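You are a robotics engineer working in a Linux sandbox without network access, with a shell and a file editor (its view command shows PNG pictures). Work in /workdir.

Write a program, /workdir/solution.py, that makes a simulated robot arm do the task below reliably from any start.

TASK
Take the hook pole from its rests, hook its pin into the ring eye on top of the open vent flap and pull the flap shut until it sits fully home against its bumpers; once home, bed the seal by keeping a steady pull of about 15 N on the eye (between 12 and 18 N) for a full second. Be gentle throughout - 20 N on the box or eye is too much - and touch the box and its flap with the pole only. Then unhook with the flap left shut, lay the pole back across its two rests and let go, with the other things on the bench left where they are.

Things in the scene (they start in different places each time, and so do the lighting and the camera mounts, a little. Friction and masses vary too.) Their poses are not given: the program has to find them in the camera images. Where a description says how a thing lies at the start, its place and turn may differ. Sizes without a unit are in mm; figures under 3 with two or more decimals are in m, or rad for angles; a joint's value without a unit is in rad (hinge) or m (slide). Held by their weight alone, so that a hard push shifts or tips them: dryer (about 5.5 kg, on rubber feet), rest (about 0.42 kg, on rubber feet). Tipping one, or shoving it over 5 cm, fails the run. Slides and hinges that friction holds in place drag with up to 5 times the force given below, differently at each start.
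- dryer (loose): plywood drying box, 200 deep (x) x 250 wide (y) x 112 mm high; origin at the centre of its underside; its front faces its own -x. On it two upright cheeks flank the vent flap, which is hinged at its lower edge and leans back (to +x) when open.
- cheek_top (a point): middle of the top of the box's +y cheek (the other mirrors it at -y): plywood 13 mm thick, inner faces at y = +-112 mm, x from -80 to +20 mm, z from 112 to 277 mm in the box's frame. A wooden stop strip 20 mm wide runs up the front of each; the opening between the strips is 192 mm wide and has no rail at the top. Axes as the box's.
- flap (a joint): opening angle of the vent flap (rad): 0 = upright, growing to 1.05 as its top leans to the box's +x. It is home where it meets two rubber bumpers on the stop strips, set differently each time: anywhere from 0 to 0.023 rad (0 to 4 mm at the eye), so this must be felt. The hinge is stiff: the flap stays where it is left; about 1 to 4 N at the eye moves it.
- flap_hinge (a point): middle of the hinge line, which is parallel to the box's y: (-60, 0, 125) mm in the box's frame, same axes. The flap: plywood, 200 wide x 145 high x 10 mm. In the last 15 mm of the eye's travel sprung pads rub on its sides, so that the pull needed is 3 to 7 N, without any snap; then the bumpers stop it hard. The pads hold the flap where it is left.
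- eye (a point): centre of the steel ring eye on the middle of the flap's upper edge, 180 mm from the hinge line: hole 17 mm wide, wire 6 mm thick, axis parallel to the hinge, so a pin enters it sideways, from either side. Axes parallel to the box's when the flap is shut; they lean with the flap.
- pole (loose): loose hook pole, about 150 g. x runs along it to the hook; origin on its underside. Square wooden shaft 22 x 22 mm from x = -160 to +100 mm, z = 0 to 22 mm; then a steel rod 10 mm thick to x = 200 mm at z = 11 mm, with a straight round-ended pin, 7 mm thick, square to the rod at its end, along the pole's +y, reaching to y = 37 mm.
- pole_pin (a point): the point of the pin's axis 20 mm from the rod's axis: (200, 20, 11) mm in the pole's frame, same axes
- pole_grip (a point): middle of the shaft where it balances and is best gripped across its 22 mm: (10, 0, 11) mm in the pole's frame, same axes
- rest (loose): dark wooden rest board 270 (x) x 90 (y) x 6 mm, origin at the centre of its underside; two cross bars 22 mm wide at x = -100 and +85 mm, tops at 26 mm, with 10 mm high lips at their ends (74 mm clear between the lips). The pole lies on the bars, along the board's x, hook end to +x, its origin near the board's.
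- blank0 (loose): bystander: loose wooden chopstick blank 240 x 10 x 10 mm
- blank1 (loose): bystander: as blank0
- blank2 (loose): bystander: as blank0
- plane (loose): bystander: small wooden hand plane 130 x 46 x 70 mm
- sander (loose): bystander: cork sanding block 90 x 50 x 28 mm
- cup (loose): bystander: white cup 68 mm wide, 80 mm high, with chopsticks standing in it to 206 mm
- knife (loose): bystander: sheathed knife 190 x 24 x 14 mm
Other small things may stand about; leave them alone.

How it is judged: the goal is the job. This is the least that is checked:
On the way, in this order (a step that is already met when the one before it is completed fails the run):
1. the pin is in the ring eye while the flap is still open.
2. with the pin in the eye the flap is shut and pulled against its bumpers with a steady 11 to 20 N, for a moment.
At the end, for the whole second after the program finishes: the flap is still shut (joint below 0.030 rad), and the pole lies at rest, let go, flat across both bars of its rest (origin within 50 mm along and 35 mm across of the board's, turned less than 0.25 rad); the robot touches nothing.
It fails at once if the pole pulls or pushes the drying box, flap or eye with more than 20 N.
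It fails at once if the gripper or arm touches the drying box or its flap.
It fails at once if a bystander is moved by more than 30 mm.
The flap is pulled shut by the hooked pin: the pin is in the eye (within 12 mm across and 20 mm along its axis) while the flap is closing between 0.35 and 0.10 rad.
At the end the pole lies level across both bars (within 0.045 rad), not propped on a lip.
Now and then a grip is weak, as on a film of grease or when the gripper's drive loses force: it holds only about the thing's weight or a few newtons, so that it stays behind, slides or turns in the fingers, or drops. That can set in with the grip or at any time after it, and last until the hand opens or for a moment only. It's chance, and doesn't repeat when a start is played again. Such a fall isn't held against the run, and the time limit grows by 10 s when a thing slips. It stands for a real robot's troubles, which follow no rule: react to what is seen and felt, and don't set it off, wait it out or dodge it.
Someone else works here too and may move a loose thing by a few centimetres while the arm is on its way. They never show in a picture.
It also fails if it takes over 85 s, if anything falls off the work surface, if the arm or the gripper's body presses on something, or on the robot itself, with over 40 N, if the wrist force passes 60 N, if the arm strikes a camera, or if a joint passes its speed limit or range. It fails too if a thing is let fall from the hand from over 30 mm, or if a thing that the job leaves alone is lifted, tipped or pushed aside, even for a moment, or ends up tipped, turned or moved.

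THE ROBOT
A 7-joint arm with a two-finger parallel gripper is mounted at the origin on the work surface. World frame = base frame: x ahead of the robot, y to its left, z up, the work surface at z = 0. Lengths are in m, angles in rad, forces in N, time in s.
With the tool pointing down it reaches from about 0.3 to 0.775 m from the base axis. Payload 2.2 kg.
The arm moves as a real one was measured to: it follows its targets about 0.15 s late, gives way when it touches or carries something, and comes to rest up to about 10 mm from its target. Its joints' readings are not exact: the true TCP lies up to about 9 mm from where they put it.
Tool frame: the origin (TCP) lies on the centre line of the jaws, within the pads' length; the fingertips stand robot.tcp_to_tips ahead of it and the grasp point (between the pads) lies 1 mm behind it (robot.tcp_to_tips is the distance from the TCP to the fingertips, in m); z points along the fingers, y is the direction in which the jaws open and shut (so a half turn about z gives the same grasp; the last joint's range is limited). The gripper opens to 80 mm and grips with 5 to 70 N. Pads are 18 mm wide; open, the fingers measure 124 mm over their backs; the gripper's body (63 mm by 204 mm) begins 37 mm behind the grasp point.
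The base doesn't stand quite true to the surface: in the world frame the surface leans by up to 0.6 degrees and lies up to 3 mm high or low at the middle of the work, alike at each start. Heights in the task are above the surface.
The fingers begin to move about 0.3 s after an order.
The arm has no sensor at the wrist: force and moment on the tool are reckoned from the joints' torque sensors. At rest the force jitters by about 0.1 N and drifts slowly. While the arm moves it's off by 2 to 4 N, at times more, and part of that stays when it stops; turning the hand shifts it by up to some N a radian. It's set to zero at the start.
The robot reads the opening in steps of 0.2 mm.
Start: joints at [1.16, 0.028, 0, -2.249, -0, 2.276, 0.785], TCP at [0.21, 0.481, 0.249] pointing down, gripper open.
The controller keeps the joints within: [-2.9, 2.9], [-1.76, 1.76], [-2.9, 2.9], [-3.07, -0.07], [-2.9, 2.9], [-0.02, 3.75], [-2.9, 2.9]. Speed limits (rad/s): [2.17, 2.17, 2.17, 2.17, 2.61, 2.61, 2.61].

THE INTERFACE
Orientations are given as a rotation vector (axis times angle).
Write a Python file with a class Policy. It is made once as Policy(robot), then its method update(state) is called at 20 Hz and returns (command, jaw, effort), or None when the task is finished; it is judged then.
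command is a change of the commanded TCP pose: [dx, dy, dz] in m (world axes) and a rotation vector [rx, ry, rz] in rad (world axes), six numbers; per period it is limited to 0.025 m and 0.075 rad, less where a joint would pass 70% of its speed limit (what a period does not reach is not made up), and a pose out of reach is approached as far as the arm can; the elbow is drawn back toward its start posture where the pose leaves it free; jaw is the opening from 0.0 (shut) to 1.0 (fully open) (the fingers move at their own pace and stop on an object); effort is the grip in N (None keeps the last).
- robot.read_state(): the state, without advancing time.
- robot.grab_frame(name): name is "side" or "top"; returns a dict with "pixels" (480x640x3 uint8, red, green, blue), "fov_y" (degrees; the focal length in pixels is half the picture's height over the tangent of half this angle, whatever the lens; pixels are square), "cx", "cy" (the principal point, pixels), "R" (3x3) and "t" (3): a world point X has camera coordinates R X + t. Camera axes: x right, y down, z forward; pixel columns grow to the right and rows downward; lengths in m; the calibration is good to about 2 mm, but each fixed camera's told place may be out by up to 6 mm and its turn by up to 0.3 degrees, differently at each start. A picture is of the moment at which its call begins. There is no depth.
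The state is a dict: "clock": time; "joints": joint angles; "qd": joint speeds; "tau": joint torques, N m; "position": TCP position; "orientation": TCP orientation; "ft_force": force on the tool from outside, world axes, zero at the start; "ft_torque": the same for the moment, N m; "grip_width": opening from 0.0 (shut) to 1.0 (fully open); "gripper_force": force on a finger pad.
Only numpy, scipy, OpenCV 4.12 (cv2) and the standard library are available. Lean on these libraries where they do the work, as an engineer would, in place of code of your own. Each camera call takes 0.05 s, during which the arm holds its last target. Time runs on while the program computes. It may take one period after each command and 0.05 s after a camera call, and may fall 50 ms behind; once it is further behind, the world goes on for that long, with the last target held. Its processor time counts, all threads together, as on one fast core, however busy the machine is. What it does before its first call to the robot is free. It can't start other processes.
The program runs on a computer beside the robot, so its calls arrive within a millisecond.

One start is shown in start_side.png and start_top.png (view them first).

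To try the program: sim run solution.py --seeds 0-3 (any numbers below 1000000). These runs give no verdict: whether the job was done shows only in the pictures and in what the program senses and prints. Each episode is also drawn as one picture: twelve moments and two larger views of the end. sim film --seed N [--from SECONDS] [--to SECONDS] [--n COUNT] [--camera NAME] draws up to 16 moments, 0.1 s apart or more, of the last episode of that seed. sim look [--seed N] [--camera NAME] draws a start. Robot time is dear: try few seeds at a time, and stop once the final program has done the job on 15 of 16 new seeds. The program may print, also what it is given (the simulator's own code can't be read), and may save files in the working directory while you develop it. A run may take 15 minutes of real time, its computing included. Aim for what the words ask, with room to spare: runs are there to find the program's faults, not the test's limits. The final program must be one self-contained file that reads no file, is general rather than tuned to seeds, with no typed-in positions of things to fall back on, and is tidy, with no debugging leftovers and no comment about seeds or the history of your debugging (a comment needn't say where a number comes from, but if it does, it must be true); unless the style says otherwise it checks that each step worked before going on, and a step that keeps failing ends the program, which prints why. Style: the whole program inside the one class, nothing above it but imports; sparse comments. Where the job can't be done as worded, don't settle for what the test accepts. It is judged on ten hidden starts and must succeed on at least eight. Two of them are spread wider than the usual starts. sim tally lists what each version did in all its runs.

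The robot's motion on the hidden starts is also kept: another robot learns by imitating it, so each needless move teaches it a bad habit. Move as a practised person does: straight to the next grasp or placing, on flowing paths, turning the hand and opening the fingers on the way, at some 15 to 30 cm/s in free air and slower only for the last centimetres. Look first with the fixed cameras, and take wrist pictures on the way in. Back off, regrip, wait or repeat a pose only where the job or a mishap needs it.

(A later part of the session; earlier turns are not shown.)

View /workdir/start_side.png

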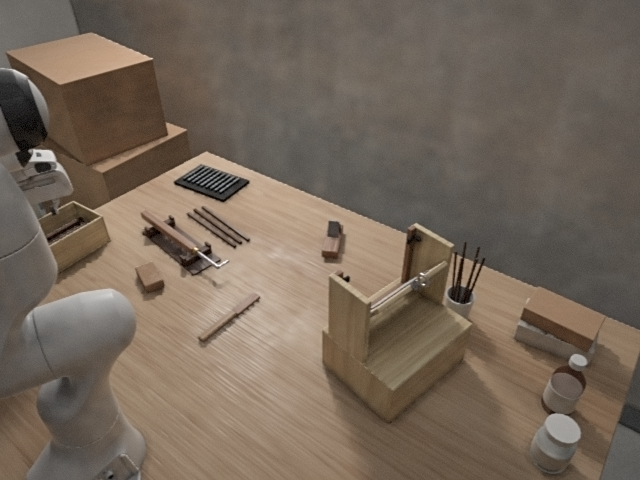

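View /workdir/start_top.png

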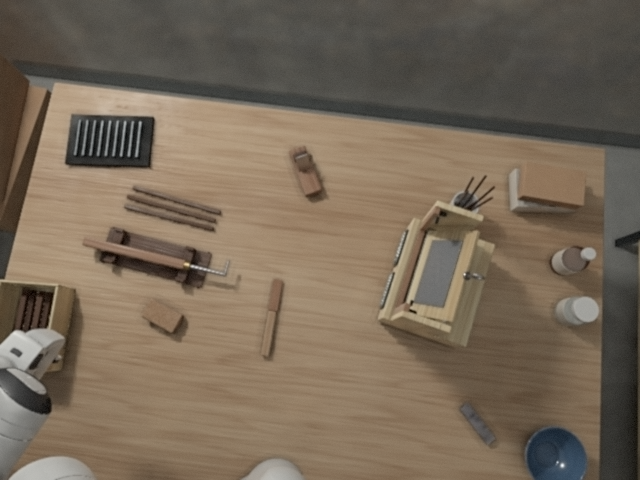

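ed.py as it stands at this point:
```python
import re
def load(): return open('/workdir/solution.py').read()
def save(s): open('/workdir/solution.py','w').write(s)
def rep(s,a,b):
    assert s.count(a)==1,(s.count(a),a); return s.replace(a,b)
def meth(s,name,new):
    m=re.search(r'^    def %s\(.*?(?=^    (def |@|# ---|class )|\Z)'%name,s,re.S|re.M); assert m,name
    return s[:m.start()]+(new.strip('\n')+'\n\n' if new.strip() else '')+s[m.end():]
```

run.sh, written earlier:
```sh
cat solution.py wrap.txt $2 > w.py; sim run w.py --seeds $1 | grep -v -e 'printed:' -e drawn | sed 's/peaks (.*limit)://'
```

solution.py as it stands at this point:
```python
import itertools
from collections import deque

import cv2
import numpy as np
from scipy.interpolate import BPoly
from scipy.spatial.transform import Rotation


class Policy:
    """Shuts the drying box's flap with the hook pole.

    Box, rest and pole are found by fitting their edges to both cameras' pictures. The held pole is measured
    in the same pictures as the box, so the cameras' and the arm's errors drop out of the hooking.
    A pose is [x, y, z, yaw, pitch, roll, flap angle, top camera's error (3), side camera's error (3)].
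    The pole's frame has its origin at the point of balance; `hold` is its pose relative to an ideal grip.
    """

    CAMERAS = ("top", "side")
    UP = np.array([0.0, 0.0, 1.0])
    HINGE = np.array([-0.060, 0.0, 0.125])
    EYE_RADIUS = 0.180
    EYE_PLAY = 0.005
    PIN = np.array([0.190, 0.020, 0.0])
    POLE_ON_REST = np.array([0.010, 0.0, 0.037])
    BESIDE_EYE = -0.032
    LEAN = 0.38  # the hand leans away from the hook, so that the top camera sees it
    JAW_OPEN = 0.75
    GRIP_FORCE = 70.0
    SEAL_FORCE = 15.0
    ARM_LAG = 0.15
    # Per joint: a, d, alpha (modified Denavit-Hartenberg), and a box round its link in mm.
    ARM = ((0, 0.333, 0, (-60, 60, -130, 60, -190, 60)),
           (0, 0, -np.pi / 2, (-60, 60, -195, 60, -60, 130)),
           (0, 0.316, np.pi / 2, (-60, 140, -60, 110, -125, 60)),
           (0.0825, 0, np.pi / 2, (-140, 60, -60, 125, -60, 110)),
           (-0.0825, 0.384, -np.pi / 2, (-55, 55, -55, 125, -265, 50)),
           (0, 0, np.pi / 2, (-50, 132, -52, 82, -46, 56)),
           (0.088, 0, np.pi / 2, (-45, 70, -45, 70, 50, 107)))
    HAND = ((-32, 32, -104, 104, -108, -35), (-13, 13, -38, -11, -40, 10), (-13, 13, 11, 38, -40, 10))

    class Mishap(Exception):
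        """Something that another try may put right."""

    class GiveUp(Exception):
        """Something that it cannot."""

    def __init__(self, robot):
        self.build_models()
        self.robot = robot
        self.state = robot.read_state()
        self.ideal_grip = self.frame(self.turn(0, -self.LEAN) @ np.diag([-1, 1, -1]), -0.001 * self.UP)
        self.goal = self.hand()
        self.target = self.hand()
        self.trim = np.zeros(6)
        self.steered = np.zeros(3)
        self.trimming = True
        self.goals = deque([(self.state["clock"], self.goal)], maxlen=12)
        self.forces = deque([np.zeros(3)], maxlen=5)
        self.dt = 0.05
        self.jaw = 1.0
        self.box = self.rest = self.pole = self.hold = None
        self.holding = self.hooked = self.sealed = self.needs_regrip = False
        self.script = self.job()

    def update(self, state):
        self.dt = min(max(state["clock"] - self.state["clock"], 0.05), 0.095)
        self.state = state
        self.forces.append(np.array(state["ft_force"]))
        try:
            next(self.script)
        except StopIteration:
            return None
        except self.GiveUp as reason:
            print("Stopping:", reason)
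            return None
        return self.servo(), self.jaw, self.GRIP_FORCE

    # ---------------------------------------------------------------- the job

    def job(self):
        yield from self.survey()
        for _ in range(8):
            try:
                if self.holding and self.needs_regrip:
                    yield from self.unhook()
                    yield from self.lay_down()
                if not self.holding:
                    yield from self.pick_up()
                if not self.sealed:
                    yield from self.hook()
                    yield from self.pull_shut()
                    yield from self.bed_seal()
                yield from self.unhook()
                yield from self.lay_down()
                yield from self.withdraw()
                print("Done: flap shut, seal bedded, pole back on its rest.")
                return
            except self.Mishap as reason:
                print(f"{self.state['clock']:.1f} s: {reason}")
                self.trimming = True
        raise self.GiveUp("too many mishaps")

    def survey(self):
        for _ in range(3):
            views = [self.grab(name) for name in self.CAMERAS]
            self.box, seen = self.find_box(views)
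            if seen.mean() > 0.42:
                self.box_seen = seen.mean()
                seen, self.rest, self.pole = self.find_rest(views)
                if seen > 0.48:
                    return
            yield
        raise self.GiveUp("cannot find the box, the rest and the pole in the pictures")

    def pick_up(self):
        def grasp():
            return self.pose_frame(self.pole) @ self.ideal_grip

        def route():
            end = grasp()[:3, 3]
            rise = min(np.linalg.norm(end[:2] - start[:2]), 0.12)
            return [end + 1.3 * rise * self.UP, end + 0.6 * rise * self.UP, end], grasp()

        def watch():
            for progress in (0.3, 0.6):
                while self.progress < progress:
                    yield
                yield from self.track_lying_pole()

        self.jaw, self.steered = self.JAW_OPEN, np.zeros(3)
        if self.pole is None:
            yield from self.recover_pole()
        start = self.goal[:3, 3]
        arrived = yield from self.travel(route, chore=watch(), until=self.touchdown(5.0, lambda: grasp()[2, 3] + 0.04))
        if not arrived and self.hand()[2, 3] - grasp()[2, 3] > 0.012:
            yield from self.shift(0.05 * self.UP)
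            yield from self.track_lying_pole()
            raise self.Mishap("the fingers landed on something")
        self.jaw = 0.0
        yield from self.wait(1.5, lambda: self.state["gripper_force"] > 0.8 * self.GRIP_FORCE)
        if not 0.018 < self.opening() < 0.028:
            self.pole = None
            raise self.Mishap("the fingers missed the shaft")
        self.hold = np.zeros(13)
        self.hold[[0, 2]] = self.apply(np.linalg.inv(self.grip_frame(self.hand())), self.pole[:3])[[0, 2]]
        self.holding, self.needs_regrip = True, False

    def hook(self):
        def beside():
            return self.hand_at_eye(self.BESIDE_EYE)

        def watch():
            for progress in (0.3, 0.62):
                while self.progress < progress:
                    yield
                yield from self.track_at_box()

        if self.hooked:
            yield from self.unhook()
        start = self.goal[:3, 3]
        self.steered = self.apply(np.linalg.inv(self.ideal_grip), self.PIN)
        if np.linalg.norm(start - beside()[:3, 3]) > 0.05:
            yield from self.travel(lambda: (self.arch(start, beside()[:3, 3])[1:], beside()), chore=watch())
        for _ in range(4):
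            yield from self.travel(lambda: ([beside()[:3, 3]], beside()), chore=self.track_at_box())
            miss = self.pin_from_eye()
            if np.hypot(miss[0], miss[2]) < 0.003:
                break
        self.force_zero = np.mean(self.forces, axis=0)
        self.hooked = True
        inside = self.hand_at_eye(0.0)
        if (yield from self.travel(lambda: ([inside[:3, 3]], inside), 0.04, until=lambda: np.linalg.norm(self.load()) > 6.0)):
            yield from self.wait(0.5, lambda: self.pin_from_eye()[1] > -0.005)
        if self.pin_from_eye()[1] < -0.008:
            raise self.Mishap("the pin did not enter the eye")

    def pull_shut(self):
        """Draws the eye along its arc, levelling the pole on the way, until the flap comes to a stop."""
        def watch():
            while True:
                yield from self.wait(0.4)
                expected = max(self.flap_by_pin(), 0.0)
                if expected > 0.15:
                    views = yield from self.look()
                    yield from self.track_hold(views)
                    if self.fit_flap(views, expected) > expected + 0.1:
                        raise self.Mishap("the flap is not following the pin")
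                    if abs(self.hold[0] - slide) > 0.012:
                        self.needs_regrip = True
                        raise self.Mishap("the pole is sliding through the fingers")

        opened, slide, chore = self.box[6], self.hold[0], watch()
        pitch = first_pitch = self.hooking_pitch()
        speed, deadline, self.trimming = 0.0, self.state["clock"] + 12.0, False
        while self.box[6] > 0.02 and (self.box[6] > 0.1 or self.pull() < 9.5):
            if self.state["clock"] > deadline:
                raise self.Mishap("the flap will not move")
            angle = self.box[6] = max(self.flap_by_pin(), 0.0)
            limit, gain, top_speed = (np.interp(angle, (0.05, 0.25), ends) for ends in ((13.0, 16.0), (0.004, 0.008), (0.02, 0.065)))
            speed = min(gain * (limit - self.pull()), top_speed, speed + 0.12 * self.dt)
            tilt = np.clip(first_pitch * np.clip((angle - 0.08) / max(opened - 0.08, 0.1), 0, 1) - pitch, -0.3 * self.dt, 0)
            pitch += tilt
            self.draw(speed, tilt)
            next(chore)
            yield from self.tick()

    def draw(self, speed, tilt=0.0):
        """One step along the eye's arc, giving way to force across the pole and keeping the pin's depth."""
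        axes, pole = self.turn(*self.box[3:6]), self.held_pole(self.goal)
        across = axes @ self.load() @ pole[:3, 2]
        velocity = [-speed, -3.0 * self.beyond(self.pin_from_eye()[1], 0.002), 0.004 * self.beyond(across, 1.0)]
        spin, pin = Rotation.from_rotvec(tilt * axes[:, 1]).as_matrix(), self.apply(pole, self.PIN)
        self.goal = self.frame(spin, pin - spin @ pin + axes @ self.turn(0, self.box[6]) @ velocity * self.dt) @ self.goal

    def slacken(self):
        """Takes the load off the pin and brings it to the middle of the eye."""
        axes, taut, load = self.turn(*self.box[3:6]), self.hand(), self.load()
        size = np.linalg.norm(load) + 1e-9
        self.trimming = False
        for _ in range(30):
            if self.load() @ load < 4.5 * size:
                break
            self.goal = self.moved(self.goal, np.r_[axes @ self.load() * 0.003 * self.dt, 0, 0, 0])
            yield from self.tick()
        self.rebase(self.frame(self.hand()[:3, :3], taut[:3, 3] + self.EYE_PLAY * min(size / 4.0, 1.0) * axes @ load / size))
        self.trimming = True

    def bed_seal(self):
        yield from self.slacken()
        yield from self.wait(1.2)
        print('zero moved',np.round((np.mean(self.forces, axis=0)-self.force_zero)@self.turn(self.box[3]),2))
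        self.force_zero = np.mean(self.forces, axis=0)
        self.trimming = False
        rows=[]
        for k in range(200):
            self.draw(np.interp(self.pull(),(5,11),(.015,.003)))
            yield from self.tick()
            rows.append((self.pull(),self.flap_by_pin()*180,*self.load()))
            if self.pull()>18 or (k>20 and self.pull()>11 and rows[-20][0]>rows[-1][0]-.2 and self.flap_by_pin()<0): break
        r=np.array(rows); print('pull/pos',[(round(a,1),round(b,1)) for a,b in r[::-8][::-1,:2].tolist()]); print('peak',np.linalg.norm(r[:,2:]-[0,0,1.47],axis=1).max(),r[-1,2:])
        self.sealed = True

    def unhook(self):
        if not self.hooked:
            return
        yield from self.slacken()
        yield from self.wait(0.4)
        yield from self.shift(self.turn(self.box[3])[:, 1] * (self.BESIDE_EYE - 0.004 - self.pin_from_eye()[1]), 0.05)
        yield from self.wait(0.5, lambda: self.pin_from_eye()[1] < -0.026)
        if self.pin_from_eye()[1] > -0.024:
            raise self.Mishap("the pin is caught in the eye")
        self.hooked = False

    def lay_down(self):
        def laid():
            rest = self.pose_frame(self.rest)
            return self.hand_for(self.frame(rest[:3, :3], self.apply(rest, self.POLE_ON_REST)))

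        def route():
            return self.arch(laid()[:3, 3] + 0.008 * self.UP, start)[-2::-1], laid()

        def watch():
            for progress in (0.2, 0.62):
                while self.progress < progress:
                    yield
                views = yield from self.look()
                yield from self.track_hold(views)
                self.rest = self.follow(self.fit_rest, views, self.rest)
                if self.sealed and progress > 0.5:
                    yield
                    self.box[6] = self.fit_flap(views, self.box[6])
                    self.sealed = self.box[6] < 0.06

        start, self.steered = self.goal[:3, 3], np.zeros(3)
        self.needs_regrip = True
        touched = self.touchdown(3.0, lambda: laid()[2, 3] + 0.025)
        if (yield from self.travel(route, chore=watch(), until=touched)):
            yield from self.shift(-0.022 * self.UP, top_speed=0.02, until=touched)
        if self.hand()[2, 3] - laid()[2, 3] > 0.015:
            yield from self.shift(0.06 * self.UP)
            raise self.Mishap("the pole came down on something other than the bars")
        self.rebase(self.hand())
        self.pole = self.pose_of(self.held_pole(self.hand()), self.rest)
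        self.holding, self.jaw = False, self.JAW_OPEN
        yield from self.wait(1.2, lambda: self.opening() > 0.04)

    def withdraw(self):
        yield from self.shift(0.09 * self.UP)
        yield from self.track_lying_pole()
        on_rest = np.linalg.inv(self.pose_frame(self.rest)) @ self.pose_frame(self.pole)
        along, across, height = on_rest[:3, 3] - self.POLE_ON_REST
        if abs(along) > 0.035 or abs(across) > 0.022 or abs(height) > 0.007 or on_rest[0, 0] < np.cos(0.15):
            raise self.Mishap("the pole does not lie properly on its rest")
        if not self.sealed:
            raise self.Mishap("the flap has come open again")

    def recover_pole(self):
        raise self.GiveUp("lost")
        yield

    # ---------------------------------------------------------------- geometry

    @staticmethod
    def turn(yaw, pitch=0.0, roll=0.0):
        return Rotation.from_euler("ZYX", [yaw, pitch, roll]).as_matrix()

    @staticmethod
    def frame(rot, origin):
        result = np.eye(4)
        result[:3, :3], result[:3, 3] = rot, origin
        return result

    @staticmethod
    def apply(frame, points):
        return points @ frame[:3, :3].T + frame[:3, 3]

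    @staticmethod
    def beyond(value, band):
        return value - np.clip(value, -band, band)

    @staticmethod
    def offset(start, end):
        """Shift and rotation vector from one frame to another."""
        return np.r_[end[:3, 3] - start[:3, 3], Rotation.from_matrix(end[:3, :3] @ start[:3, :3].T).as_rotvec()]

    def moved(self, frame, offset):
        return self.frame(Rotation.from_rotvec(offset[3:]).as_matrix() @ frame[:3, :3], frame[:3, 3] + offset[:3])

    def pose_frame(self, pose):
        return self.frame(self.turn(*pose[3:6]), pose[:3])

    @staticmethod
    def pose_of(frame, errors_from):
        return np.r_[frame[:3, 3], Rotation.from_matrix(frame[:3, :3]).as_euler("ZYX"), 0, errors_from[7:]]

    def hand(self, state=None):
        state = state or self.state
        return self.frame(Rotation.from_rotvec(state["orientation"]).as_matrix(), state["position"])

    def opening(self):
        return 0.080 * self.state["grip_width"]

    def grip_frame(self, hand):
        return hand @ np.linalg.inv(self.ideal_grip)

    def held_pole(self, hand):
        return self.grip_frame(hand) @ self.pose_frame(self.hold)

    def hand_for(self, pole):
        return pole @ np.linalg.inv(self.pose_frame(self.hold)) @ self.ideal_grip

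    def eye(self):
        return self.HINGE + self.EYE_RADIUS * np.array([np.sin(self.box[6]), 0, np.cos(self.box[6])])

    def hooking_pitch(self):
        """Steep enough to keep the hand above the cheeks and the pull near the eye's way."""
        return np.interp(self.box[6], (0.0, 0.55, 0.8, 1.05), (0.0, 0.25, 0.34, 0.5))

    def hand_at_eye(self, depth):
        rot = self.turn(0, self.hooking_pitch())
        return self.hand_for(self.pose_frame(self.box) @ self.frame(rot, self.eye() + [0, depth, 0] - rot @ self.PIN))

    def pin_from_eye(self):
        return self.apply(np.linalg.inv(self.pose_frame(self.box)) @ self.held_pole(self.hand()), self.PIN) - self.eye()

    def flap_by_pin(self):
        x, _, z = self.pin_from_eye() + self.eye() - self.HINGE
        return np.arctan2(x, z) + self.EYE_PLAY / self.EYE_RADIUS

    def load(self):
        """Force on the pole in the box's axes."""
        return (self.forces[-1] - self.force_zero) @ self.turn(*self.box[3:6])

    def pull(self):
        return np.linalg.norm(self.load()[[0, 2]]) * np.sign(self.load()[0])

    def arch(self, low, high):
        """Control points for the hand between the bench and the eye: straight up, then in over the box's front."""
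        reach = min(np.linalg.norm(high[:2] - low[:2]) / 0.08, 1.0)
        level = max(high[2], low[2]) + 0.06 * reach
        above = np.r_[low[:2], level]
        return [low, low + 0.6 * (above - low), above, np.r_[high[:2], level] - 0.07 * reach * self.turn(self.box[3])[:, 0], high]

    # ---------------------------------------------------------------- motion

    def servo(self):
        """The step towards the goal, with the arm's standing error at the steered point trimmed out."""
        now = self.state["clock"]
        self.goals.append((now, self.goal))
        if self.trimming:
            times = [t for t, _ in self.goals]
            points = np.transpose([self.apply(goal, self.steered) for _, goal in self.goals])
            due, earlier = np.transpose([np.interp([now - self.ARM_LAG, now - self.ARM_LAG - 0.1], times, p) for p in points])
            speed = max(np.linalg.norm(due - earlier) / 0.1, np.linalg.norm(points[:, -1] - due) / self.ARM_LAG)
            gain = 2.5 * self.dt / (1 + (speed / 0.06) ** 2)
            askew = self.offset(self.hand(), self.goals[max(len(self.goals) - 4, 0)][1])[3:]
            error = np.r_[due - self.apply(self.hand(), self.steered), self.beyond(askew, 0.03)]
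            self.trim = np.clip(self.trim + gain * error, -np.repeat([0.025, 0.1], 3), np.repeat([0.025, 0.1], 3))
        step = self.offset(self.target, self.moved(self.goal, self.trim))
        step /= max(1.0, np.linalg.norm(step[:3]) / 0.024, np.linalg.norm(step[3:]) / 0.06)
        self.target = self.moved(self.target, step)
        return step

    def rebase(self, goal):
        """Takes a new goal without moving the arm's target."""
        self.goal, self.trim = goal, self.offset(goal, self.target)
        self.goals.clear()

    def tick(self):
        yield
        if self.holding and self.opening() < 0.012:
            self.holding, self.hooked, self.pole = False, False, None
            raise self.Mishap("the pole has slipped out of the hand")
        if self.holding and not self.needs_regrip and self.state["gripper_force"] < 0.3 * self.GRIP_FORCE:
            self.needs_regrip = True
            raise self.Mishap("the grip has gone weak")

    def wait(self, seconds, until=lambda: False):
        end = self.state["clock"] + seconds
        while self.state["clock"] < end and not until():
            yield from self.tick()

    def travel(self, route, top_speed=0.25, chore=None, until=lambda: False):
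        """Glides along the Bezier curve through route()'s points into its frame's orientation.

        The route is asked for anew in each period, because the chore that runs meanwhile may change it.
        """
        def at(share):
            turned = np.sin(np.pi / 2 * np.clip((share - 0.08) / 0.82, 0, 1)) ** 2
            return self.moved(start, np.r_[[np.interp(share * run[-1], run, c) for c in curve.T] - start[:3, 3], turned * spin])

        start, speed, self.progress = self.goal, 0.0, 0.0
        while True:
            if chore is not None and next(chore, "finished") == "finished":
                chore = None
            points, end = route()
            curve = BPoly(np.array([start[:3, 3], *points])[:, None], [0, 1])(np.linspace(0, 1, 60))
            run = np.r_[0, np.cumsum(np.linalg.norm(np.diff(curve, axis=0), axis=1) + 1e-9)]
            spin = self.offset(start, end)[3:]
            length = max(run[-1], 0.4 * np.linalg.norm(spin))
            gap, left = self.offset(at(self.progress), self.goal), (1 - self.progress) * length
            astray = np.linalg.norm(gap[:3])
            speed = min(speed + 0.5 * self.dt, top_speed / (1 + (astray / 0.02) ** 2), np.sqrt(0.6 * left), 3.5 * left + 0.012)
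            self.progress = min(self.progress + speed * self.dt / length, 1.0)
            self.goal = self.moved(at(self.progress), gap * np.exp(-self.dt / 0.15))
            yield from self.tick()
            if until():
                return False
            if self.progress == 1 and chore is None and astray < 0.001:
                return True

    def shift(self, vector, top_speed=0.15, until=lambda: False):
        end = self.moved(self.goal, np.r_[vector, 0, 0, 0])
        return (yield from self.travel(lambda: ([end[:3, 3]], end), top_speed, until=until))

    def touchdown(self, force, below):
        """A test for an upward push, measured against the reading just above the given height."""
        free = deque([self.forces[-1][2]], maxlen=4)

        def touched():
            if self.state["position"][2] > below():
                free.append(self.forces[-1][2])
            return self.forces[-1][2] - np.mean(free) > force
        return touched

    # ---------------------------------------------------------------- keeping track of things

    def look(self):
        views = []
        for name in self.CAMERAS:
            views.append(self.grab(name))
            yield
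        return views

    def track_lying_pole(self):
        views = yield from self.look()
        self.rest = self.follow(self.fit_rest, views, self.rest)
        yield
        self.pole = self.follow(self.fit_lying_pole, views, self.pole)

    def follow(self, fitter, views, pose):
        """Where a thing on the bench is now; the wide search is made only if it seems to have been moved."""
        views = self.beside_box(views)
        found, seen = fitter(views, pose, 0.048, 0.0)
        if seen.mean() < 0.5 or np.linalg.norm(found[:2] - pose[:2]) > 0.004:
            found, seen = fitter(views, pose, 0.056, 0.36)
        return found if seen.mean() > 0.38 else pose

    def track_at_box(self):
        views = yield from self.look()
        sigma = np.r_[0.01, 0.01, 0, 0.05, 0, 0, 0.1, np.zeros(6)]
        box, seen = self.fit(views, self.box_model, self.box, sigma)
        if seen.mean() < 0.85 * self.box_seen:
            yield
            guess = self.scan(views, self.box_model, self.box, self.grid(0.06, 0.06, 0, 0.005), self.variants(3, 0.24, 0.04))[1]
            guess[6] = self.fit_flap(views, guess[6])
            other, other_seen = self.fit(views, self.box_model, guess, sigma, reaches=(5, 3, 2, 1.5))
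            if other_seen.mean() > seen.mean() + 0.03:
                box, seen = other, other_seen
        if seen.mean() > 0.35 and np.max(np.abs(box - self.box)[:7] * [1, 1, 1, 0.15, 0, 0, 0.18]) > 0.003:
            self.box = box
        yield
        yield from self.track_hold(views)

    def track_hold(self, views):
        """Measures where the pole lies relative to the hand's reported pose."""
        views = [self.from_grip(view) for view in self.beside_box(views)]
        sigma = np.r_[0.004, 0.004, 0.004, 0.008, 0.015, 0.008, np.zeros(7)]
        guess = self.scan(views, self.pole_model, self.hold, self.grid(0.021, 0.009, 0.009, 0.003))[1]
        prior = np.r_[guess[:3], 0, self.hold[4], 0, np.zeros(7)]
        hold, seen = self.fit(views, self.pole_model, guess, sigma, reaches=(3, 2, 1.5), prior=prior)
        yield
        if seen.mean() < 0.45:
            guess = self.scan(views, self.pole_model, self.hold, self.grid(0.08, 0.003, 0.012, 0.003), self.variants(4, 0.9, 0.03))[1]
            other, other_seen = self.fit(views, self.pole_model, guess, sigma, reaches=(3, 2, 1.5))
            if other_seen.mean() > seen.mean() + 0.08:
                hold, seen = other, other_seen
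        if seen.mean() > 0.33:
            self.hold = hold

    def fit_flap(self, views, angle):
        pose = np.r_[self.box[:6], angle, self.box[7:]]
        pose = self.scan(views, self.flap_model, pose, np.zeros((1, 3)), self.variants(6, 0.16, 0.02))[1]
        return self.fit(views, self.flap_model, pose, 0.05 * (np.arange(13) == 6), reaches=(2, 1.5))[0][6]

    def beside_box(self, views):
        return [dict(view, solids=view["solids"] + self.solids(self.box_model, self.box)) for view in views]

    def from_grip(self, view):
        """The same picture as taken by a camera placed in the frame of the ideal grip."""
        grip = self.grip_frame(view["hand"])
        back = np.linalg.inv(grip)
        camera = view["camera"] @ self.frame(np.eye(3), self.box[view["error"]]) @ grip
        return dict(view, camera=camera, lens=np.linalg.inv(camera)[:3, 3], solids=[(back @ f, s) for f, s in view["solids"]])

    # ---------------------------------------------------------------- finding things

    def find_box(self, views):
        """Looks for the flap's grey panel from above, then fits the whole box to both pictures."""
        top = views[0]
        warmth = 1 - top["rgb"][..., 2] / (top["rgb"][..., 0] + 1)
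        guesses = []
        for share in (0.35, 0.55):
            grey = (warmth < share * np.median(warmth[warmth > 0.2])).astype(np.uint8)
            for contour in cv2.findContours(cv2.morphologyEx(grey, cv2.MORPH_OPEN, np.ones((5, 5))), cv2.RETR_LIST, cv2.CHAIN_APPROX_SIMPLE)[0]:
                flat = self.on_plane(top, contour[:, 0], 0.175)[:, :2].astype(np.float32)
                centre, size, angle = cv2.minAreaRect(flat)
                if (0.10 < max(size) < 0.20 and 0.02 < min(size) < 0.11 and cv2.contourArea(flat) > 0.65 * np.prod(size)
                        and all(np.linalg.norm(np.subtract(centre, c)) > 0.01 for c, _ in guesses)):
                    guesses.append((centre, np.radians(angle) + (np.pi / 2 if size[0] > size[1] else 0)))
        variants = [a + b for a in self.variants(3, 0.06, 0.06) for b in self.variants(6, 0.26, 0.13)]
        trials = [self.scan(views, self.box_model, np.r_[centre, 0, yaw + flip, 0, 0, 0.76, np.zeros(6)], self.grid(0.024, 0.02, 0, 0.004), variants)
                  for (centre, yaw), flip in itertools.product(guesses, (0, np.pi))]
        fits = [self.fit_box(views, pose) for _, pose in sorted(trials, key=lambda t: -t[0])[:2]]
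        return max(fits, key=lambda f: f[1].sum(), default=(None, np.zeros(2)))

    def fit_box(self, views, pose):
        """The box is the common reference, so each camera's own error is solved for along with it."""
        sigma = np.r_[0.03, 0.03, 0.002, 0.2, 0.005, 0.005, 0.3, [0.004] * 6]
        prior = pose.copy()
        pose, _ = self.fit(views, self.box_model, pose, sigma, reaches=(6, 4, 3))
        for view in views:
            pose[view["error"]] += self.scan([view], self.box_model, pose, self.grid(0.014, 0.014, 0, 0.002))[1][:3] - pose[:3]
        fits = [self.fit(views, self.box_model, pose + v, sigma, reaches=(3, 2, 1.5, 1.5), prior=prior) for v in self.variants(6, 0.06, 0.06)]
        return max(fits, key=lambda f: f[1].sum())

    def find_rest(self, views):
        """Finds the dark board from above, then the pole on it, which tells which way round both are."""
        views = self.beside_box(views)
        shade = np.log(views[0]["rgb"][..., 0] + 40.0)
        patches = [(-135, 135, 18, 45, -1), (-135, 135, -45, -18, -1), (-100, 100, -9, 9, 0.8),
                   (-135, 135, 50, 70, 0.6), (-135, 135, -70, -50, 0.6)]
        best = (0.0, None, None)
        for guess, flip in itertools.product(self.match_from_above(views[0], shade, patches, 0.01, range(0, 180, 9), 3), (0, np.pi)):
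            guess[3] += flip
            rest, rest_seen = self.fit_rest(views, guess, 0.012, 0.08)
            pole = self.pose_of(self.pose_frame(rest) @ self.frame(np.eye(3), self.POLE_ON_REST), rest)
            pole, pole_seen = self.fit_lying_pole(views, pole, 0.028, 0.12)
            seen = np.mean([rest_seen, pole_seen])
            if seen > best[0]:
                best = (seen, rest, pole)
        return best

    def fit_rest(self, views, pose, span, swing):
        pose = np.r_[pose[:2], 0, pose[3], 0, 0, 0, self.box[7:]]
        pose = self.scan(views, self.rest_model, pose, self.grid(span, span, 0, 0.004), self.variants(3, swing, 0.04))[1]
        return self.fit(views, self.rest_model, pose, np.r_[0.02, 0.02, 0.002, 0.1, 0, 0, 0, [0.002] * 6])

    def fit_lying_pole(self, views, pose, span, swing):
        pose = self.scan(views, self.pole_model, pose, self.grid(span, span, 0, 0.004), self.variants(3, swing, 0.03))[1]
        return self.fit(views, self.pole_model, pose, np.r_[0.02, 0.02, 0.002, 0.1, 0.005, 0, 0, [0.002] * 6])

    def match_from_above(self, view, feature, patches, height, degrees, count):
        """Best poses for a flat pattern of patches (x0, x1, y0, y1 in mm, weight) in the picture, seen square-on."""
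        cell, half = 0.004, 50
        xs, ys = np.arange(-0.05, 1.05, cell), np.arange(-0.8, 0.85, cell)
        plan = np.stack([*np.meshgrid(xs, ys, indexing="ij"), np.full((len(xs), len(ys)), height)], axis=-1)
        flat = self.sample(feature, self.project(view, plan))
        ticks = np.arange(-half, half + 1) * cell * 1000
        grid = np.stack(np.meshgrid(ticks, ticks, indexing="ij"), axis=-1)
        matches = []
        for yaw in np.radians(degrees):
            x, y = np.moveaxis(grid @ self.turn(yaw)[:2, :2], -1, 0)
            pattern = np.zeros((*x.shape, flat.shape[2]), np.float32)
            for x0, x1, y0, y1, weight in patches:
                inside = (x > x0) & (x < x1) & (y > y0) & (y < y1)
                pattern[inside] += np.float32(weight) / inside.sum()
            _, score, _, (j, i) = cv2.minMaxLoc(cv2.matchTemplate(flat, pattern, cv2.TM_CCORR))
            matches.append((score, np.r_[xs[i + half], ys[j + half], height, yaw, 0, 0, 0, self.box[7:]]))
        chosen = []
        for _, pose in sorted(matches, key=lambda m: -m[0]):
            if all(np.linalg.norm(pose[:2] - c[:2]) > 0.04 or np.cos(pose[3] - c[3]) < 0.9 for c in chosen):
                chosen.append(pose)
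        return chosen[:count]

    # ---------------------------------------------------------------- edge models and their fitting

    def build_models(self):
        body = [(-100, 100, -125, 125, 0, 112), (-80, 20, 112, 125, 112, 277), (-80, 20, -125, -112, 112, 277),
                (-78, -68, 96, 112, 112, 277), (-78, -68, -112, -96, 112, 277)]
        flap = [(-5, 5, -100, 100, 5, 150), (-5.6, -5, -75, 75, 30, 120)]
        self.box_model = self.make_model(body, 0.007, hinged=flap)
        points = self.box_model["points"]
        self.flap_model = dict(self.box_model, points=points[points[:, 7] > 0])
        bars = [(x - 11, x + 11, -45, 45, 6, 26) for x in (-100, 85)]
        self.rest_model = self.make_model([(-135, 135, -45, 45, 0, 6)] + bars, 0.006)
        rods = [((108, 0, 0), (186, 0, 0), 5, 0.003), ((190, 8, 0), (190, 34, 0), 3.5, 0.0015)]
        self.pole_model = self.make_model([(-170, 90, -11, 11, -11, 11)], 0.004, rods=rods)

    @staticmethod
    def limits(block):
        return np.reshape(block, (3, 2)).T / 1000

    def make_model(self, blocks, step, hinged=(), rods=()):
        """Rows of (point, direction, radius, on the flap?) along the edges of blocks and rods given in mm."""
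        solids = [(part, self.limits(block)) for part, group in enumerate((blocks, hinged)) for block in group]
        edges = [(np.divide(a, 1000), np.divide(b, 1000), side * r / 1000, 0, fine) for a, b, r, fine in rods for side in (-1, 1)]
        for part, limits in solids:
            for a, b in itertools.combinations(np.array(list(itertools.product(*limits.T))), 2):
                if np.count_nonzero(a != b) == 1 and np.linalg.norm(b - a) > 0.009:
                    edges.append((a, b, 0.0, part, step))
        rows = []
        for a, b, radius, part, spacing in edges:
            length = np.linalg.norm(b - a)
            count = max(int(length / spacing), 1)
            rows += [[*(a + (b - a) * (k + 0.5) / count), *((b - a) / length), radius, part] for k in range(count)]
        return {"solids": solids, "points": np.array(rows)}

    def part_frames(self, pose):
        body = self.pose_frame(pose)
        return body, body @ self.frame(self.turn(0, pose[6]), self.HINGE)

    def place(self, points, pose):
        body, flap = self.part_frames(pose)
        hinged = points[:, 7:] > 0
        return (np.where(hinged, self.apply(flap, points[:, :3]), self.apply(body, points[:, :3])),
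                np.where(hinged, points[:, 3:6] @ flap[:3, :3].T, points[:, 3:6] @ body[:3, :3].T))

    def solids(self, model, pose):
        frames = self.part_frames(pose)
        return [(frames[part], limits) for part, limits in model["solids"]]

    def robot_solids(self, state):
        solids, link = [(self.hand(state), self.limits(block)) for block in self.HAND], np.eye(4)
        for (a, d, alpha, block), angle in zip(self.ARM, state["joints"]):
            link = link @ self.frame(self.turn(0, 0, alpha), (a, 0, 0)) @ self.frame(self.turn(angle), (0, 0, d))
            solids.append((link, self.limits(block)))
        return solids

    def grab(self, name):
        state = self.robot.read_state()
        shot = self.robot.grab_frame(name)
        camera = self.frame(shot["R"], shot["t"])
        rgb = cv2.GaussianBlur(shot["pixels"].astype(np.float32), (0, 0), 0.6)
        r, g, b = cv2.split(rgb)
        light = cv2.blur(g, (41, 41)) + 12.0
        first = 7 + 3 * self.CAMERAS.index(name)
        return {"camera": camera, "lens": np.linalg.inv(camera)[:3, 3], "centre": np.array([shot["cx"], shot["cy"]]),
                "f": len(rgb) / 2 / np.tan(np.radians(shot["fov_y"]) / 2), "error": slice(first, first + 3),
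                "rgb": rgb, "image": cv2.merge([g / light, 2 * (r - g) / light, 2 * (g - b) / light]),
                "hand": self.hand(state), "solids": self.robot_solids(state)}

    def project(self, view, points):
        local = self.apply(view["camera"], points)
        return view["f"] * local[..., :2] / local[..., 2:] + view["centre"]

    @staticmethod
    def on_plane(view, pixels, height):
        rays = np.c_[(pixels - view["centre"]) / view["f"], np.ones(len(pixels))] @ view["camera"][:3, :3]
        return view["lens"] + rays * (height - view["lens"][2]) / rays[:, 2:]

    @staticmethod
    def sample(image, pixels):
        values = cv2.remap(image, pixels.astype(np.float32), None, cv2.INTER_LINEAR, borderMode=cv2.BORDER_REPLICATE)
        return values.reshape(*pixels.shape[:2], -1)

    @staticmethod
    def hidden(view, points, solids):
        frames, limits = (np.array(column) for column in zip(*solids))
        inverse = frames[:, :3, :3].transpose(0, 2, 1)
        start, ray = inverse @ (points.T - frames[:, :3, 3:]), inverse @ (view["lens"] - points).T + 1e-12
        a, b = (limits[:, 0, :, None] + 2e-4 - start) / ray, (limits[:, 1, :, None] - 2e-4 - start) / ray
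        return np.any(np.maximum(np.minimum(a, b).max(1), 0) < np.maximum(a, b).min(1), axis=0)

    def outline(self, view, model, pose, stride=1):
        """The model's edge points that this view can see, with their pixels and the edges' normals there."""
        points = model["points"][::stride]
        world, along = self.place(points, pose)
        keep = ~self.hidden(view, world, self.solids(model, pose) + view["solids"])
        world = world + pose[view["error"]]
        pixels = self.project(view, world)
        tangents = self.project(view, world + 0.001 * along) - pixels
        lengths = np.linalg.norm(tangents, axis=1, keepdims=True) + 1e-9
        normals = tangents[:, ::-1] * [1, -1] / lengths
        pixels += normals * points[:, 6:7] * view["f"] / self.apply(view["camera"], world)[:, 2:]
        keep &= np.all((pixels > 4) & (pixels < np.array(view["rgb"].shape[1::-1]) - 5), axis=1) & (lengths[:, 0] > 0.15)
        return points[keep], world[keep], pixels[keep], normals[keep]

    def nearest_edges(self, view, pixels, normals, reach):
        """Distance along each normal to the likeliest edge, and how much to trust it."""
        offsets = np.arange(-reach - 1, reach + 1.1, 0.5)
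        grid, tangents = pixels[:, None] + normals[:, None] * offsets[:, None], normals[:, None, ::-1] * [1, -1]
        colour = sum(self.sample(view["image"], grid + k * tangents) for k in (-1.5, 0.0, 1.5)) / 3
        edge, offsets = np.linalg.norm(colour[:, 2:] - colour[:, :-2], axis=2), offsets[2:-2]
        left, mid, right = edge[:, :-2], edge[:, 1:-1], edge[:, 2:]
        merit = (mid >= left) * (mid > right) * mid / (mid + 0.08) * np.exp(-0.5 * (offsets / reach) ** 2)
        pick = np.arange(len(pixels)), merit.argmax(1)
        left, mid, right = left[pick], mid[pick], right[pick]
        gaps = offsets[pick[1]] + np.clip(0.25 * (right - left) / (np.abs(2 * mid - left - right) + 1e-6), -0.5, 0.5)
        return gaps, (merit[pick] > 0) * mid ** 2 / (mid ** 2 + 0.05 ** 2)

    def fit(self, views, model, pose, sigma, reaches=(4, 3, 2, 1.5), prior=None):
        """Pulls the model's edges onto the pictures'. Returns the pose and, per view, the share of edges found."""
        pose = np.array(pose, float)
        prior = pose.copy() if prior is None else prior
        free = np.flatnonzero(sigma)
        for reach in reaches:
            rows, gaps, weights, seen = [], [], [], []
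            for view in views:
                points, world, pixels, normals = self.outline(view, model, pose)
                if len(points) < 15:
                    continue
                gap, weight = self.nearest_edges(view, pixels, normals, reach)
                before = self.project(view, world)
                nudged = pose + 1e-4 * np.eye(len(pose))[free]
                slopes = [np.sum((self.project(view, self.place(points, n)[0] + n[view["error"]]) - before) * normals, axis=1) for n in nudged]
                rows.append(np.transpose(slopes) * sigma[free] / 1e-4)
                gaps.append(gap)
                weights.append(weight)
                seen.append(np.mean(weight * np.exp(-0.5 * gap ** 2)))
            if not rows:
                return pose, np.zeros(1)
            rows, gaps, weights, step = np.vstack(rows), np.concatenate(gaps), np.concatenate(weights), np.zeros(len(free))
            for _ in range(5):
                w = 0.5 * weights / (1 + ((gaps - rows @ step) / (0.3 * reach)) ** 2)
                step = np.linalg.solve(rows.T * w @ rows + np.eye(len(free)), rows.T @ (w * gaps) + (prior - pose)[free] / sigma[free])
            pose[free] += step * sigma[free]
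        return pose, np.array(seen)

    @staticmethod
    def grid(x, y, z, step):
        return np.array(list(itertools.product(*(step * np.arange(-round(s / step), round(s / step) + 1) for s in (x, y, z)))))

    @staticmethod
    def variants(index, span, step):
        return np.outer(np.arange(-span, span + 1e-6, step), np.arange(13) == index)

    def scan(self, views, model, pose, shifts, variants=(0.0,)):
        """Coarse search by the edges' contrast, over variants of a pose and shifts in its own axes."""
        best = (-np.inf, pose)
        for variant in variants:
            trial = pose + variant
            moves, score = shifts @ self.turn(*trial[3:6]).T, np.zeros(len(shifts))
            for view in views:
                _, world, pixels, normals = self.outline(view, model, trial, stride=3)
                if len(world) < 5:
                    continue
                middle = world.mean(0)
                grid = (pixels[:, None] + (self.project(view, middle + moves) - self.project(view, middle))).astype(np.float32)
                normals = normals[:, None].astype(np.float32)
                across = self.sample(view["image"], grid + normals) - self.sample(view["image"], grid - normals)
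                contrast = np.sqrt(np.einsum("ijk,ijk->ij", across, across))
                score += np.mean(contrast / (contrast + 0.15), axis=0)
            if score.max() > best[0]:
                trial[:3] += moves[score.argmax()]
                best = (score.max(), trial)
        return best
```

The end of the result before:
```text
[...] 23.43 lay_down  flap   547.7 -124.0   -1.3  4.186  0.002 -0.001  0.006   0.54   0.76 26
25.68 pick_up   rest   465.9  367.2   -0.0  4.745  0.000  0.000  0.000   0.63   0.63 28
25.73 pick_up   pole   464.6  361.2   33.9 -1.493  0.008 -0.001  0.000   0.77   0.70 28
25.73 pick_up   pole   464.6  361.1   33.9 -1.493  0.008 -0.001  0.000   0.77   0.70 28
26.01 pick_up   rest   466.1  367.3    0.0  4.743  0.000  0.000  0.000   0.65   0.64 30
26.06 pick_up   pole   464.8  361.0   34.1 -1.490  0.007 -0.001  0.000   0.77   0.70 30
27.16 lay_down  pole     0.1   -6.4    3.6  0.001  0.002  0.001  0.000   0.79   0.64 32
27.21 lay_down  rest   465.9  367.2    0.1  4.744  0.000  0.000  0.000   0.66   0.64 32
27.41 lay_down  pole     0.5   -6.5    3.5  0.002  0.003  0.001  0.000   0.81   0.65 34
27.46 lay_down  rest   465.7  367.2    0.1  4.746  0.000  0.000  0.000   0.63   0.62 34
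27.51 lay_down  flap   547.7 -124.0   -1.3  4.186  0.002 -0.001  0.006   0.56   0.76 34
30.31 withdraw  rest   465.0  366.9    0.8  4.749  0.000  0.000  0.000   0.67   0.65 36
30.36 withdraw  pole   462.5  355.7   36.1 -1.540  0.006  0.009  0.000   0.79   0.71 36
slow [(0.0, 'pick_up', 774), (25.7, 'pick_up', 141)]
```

```bash
cd /workdir; python3 - <<'E'
from ed import *
s=load()
s=s.replace("other_seen.mean()","other_seen").replace("seen.mean()","seen").replace("f[1].sum()","f[1]").replace("default=(None, np.zeros(2))","default=(None, 0.0)")
s=rep(s,"return pose, np.zeros(1)","return pose, 0.0"); s=rep(s,"return pose, np.array(seen)","return pose, np.mean(seen)")
s=rep(s,"Returns the pose and, per view, the share of edges found.","Returns the pose and the share of its edges that were seen.")
s=rep(s,"    SEAL_FORCE = 15.0\n","""    # A level pull of 14.4 N rocks the box, so the seal is bedded pulling downward: 14.7 N, 13.4 N of it level.
    SEAL_SLOPE = 0.42
    SEAL_FORCE = 13.4
""")
s=meth(s,'job','''
    def job(self):
        yield from self.survey()
        for _ in range(8):
            try:
                if self.holding and self.needs_regrip and not self.sealed:
                    yield from self.lay_down()
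                if not self.holding:
                    yield from self.pick_up()
                if not self.sealed:
                    yield from self.hook()
                    yield from self.pull_shut()
                    yield from self.bed_seal()
                yield from self.lay_down()
                yield from self.withdraw()
                print("Done: flap shut, seal bedded, pole back on its rest.")
                return
            except self.Mishap as reason:
                print(f"{self.state['clock']:.1f} s: {reason}")
        raise self.GiveUp("too many mishaps")
''')
s=rep(s,"""                yield from self.track_lying_pole()

        self.jaw,""","""                yield from self.track_lying_pole()
            while np.linalg.norm(self.offset(self.goal, grasp())[:3]) > 0.006:
                yield
            self.jaw = 0.0  # the fingers start late, so they are told just before the hand is there

        self.jaw,""")
s=rep(s,"""> 0.012:
            yield from self.shift(0.05 * self.UP)
""","""> 0.012:
            self.jaw = self.JAW_OPEN
            yield from self.shift(0.06 * self.UP)
""")
s=rep(s,"self.touchdown(5.0, lambda: grasp()[2, 3] + 0.04)","self.touchdown(6.0, lambda: grasp()[2, 3] + 0.04)")
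s=rep(s,"""        if self.hooked:
            yield from self.unhook()
        start""","""        yield from self.unhook()
        start""")
s=meth(s,'pull_shut','''
    def pull_shut(self):
        """Draws the eye along its arc, the pole turning with it, until the flap comes to a stop."""
        def watch():
            while True:
                yield from self.wait(0.4)
                expected = self.box[6]
                if expected > 0.15:
                    views = yield from self.look()
                    self.check_slide((yield from self.measure_hold(views)))
                    if self.fit_flap(views, expected) > expected + 0.1:
                        raise self.Mishap("the flap is not following the pin")

        chore, pitch, speed, deadline = watch(), self.pole_pitch(), 0.0, self.state["clock"] + 12.0
        while self.box[6] > 0.1 or self.pull() < np.interp(self.box[6], (0.015, 0.04), (7.0, 11.5)):
            if self.state["clock"] > deadline:
                raise self.Mishap("the flap will not move")
            if self.flap_by_pin() < -0.025:
                break
            self.box[6] = max(self.flap_by_pin(), 0.0)
            limit, gain, top_speed = (np.interp(self.box[6], (0.05, 0.25), ends) for ends in ((14.0, 16.0), (0.004, 0.008), (0.02, 0.065)))
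            speed = min(gain * (limit - self.pull()), top_speed, speed + 0.12 * self.dt)
            tilt = np.clip(self.pole_pitch() - pitch, -0.4 * self.dt, 0)
            pitch += tilt
            self.draw(speed, self.box[6], tilt)
            next(chore)
            yield from self.tick()

    def check_slide(self, hold):
        """Takes over a new measure of the grip if the pole has clearly shifted in it."""
        before, after = (self.apply(self.pose_frame(h), self.PIN) for h in (self.hold, hold))
        if np.linalg.norm(after - before) > 0.010:
            self.hold = hold
            if after[0] - before[0] > 0.010:
                self.needs_regrip = True
                raise self.Mishap("the pole is sliding through the fingers")
''')
s=meth(s,'draw','''
    def draw(self, speed, slope, tilt=0.0):
        """One step of pulling along a slope, giving way to force across the pole and keeping the pin's depth."""
        axes, pole = self.turn(*self.box[3:6]), self.held_pole(self.goal)
        across = axes @ self.load() @ pole[:3, 2]
        velocity = [-speed, -3.0 * self.beyond(self.pin_from_eye()[1], 0.002), 0.004 * self.beyond(across, 0.6)]
        spin, pin = Rotation.from_rotvec(tilt * axes[:, 1]).as_matrix(), self.apply(pole, self.PIN)
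        self.goal = self.frame(spin, pin - spin @ pin + axes @ self.turn(0, slope) @ velocity * self.dt) @ self.goal
        self.trimming = False
''')
s=meth(s,'slacken','''
    def slacken(self):
        """Eases the pull off until the pin has come free of the ring."""
        slope, taut = self.pole_pitch(), self.pin_from_eye()
        for _ in range(50 if self.pull() > 3.0 else 0):
            if self.pull() < 3.5 and (self.pin_from_eye() - taut) @ self.turn(0, slope)[:, 0] > 0.0027:
                break
            self.draw(-0.010 - 0.0025 * max(self.pull(), 0.0), slope)
            yield from self.tick()
''')
s=meth(s,'bed_seal','''
    def bed_seal(self):
        """The force reading has wandered with the arm's motion, so it is zeroed on a slack pin before the pull."""
        yield from self.slacken()
        self.hold = yield from self.measure_hold((yield from self.look()))
        yield from self.wait(0.15)
        self.force_zero = np.mean(self.forces, axis=0)
        wanted, deadline, steady = self.SEAL_FORCE, self.state["clock"] + 8.0, deque()
        while not steady or self.state["clock"] - steady[0][0] < 1.3:
            now, angle, level = self.state["clock"], self.flap_by_pin(), self.load()[0]
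            if angle < -0.02 and level > 12.0 and wanted == self.SEAL_FORCE:  # the box is starting to rock
                wanted = level - 1.5
            if angle < -0.07 or now > deadline:
                self.hold = yield from self.measure_hold((yield from self.look()))
                self.needs_regrip = angle < 0
                raise self.Mishap("the sealing pull did not build up")
            if abs(level - wanted) > 0.7:
                steady.clear()
            steady.append((now, angle))
            while abs(steady[0][1] - angle) > 0.006:
                steady.popleft()
            self.draw(min(0.0028 * (wanted - level), 0.022), -self.SEAL_SLOPE)
            yield from self.tick()
        self.box[6] = max(self.flap_by_pin(), 0.0)
        if self.box[6] > 0.06:
            raise self.Mishap("the flap sticks short of home")
        self.sealed = True
''')
s=meth(s,'unhook','''
    def unhook(self):
        if not self.hooked:
            return
        yield from self.slacken()
        yield from self.wait(0.15)
        self.rebase(self.hand())
        yield from self.shift(self.turn(self.box[3])[:, 1] * (self.BESIDE_EYE - 0.004 - self.pin_from_eye()[1]), 0.06)
        yield from self.wait(0.5, lambda: self.pin_from_eye()[1] < -0.026)
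        if self.pin_from_eye()[1] > -0.024:
            raise self.Mishap("the pin is caught in the eye")
        self.hooked = False
''')
s=meth(s,'lay_down','''
    def lay_down(self):
        def laid():
            return self.hand_for(self.pose_frame(self.pole_on_rest()))

        def route():
            return self.arch(laid()[:3, 3] + 0.008 * self.UP, start)[-2::-1], laid()

        def watch():
            while self.progress < 0.3:
                yield
            views = yield from self.look()
            self.rest = self.follow(self.fit_rest, views, self.rest)
            yield
            self.hold = yield from self.measure_hold(views)
            while self.progress < 0.68:
                yield
            views = yield from self.look()
            self.rest = self.follow(self.fit_rest, views, self.rest)
            yield
            self.hold = yield from self.measure_hold(views)
            self.box[6] = self.fit_flap(views, self.box[6])
            self.sealed &= self.box[6] < 0.06

        self.needs_regrip = True
        yield from self.unhook()
        start, self.steered = self.goal[:3, 3], np.zeros(3)
        if (yield from self.travel(route, chore=watch(), until=self.touchdown(6.0, lambda: laid()[2, 3] + 0.04))):
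            yield from self.shift(-0.022 * self.UP, 0.025, until=self.touchdown(2.5, lambda: np.inf))
        if self.hand()[2, 3] - laid()[2, 3] > 0.015:
            yield from self.shift(0.06 * self.UP)
            raise self.Mishap("the pole came down on something other than the bars")
        self.goal = self.moved(self.goal, np.r_[0, 0, self.hand()[2, 3] - self.goal[2, 3], 0, 0, 0])
        self.pole = self.pole_on_rest()
        self.pole[:2] = self.held_pole(self.hand())[:2, 3]
        self.holding, self.trimming, self.jaw = False, False, self.JAW_OPEN
        yield from self.wait(1.2, lambda: self.opening() > 0.035)
''')
s=meth(s,'touchdown','''
    def touchdown(self, force, below):
        """A test for an upward push under the given height, measured against the reading just above it."""
        free = deque([f[2] for f in self.forces], maxlen=4)

        def touched():
            if self.state["position"][2] > below():
                free.append(self.forces[-1][2])
                return False
            return self.forces[-1][2] - np.mean(free) > force
        return touched
''')
s=meth(s,'hooking_pitch','''
    def pole_on_rest(self, rest=None):
        rest = self.rest if rest is None else rest
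        return np.r_[self.apply(self.pose_frame(rest), self.POLE_ON_REST), rest[3:]]

    def pole_pitch(self):
        """Keeps the pull near the eye's way and the hand above the cheeks, and ends on the sealing slope."""
        return np.interp(self.box[6], (0.06, 0.55, 0.8, 1.05), (-self.SEAL_SLOPE, 0.12, 0.34, 0.5))
''')
s=s.replace("hooking_pitch","pole_pitch")
s=rep(s,"""            pole = self.pose_of(self.pose_frame(rest) @ self.frame(np.eye(3), self.POLE_ON_REST), rest)
            pole, pole_seen = self.fit_lying_pole(views, pole, 0.028, 0.12)""","""            pole, pole_seen = self.fit_lying_pole(views, self.pole_on_rest(rest), 0.028, 0.12)""")
s=rep(s,"0.06 * reach\n","0.06 * reach * min(self.box[6] / 0.5, 1.0)\n")
s=rep(s,"        yield from self.track_hold(views)\n\n    def track_hold","        self.hold = yield from self.measure_hold(views)\n\n    def measure_hold")
s=rep(s,"""        if seen > 0.33:
            self.hold = hold
""","""        return hold if seen > 0.33 else self.hold
""")
s=rep(s,"Measures where the pole lies","Where the pole lies")
s=rep(s,"start, speed, self.progress = self.goal, 0.0, 0.0","start, speed, self.progress, self.trimming = self.goal, 0.0, 0.0, True")
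s=rep(s,"        return self.fit(views, self.flap_model, pose, 0.05 * (np.arange(13) == 6), reaches=(2, 1.5))[0][6]","        return max(self.fit(views, self.flap_model, pose, 0.05 * (np.arange(13) == 6), reaches=(2, 1.5))[0][6], 0.0)")
save(s)
E
sed -i 's/f(seen,2)/"%.2f"%seen/' lg.py; bash run.sh 2-5
```

```text
seed 2: ran (23.92 s, 0.78 s of it while the program computed)
   {'wrist_N': 15.05, 'joint_speed': 0.63}
    Done: flap shut, seal bedded, pole back on its rest.
    log 8602
seed 3: ran (23.93 s, 0.98 s of it while the program computed)
   {'wrist_N': 13.71, 'joint_speed': 0.34}
    Done: flap shut, seal bedded, pole back on its rest.
    log 54464
seed 4: ran (26.92 s, 0.72 s of it while the program computed)
   {'wrist_N': 14.67, 'joint_speed': 0.48}
    Done: flap shut, seal bedded, pole back on its rest.
    log 98988
seed 5: ran (23.94 s, 0.59 s of it while the program computed)
   {'wrist_N': 13.46, 'joint_speed': 0.52}
    Done: flap shut, seal bedded, pole back on its rest.
    log 4910
4 run
```

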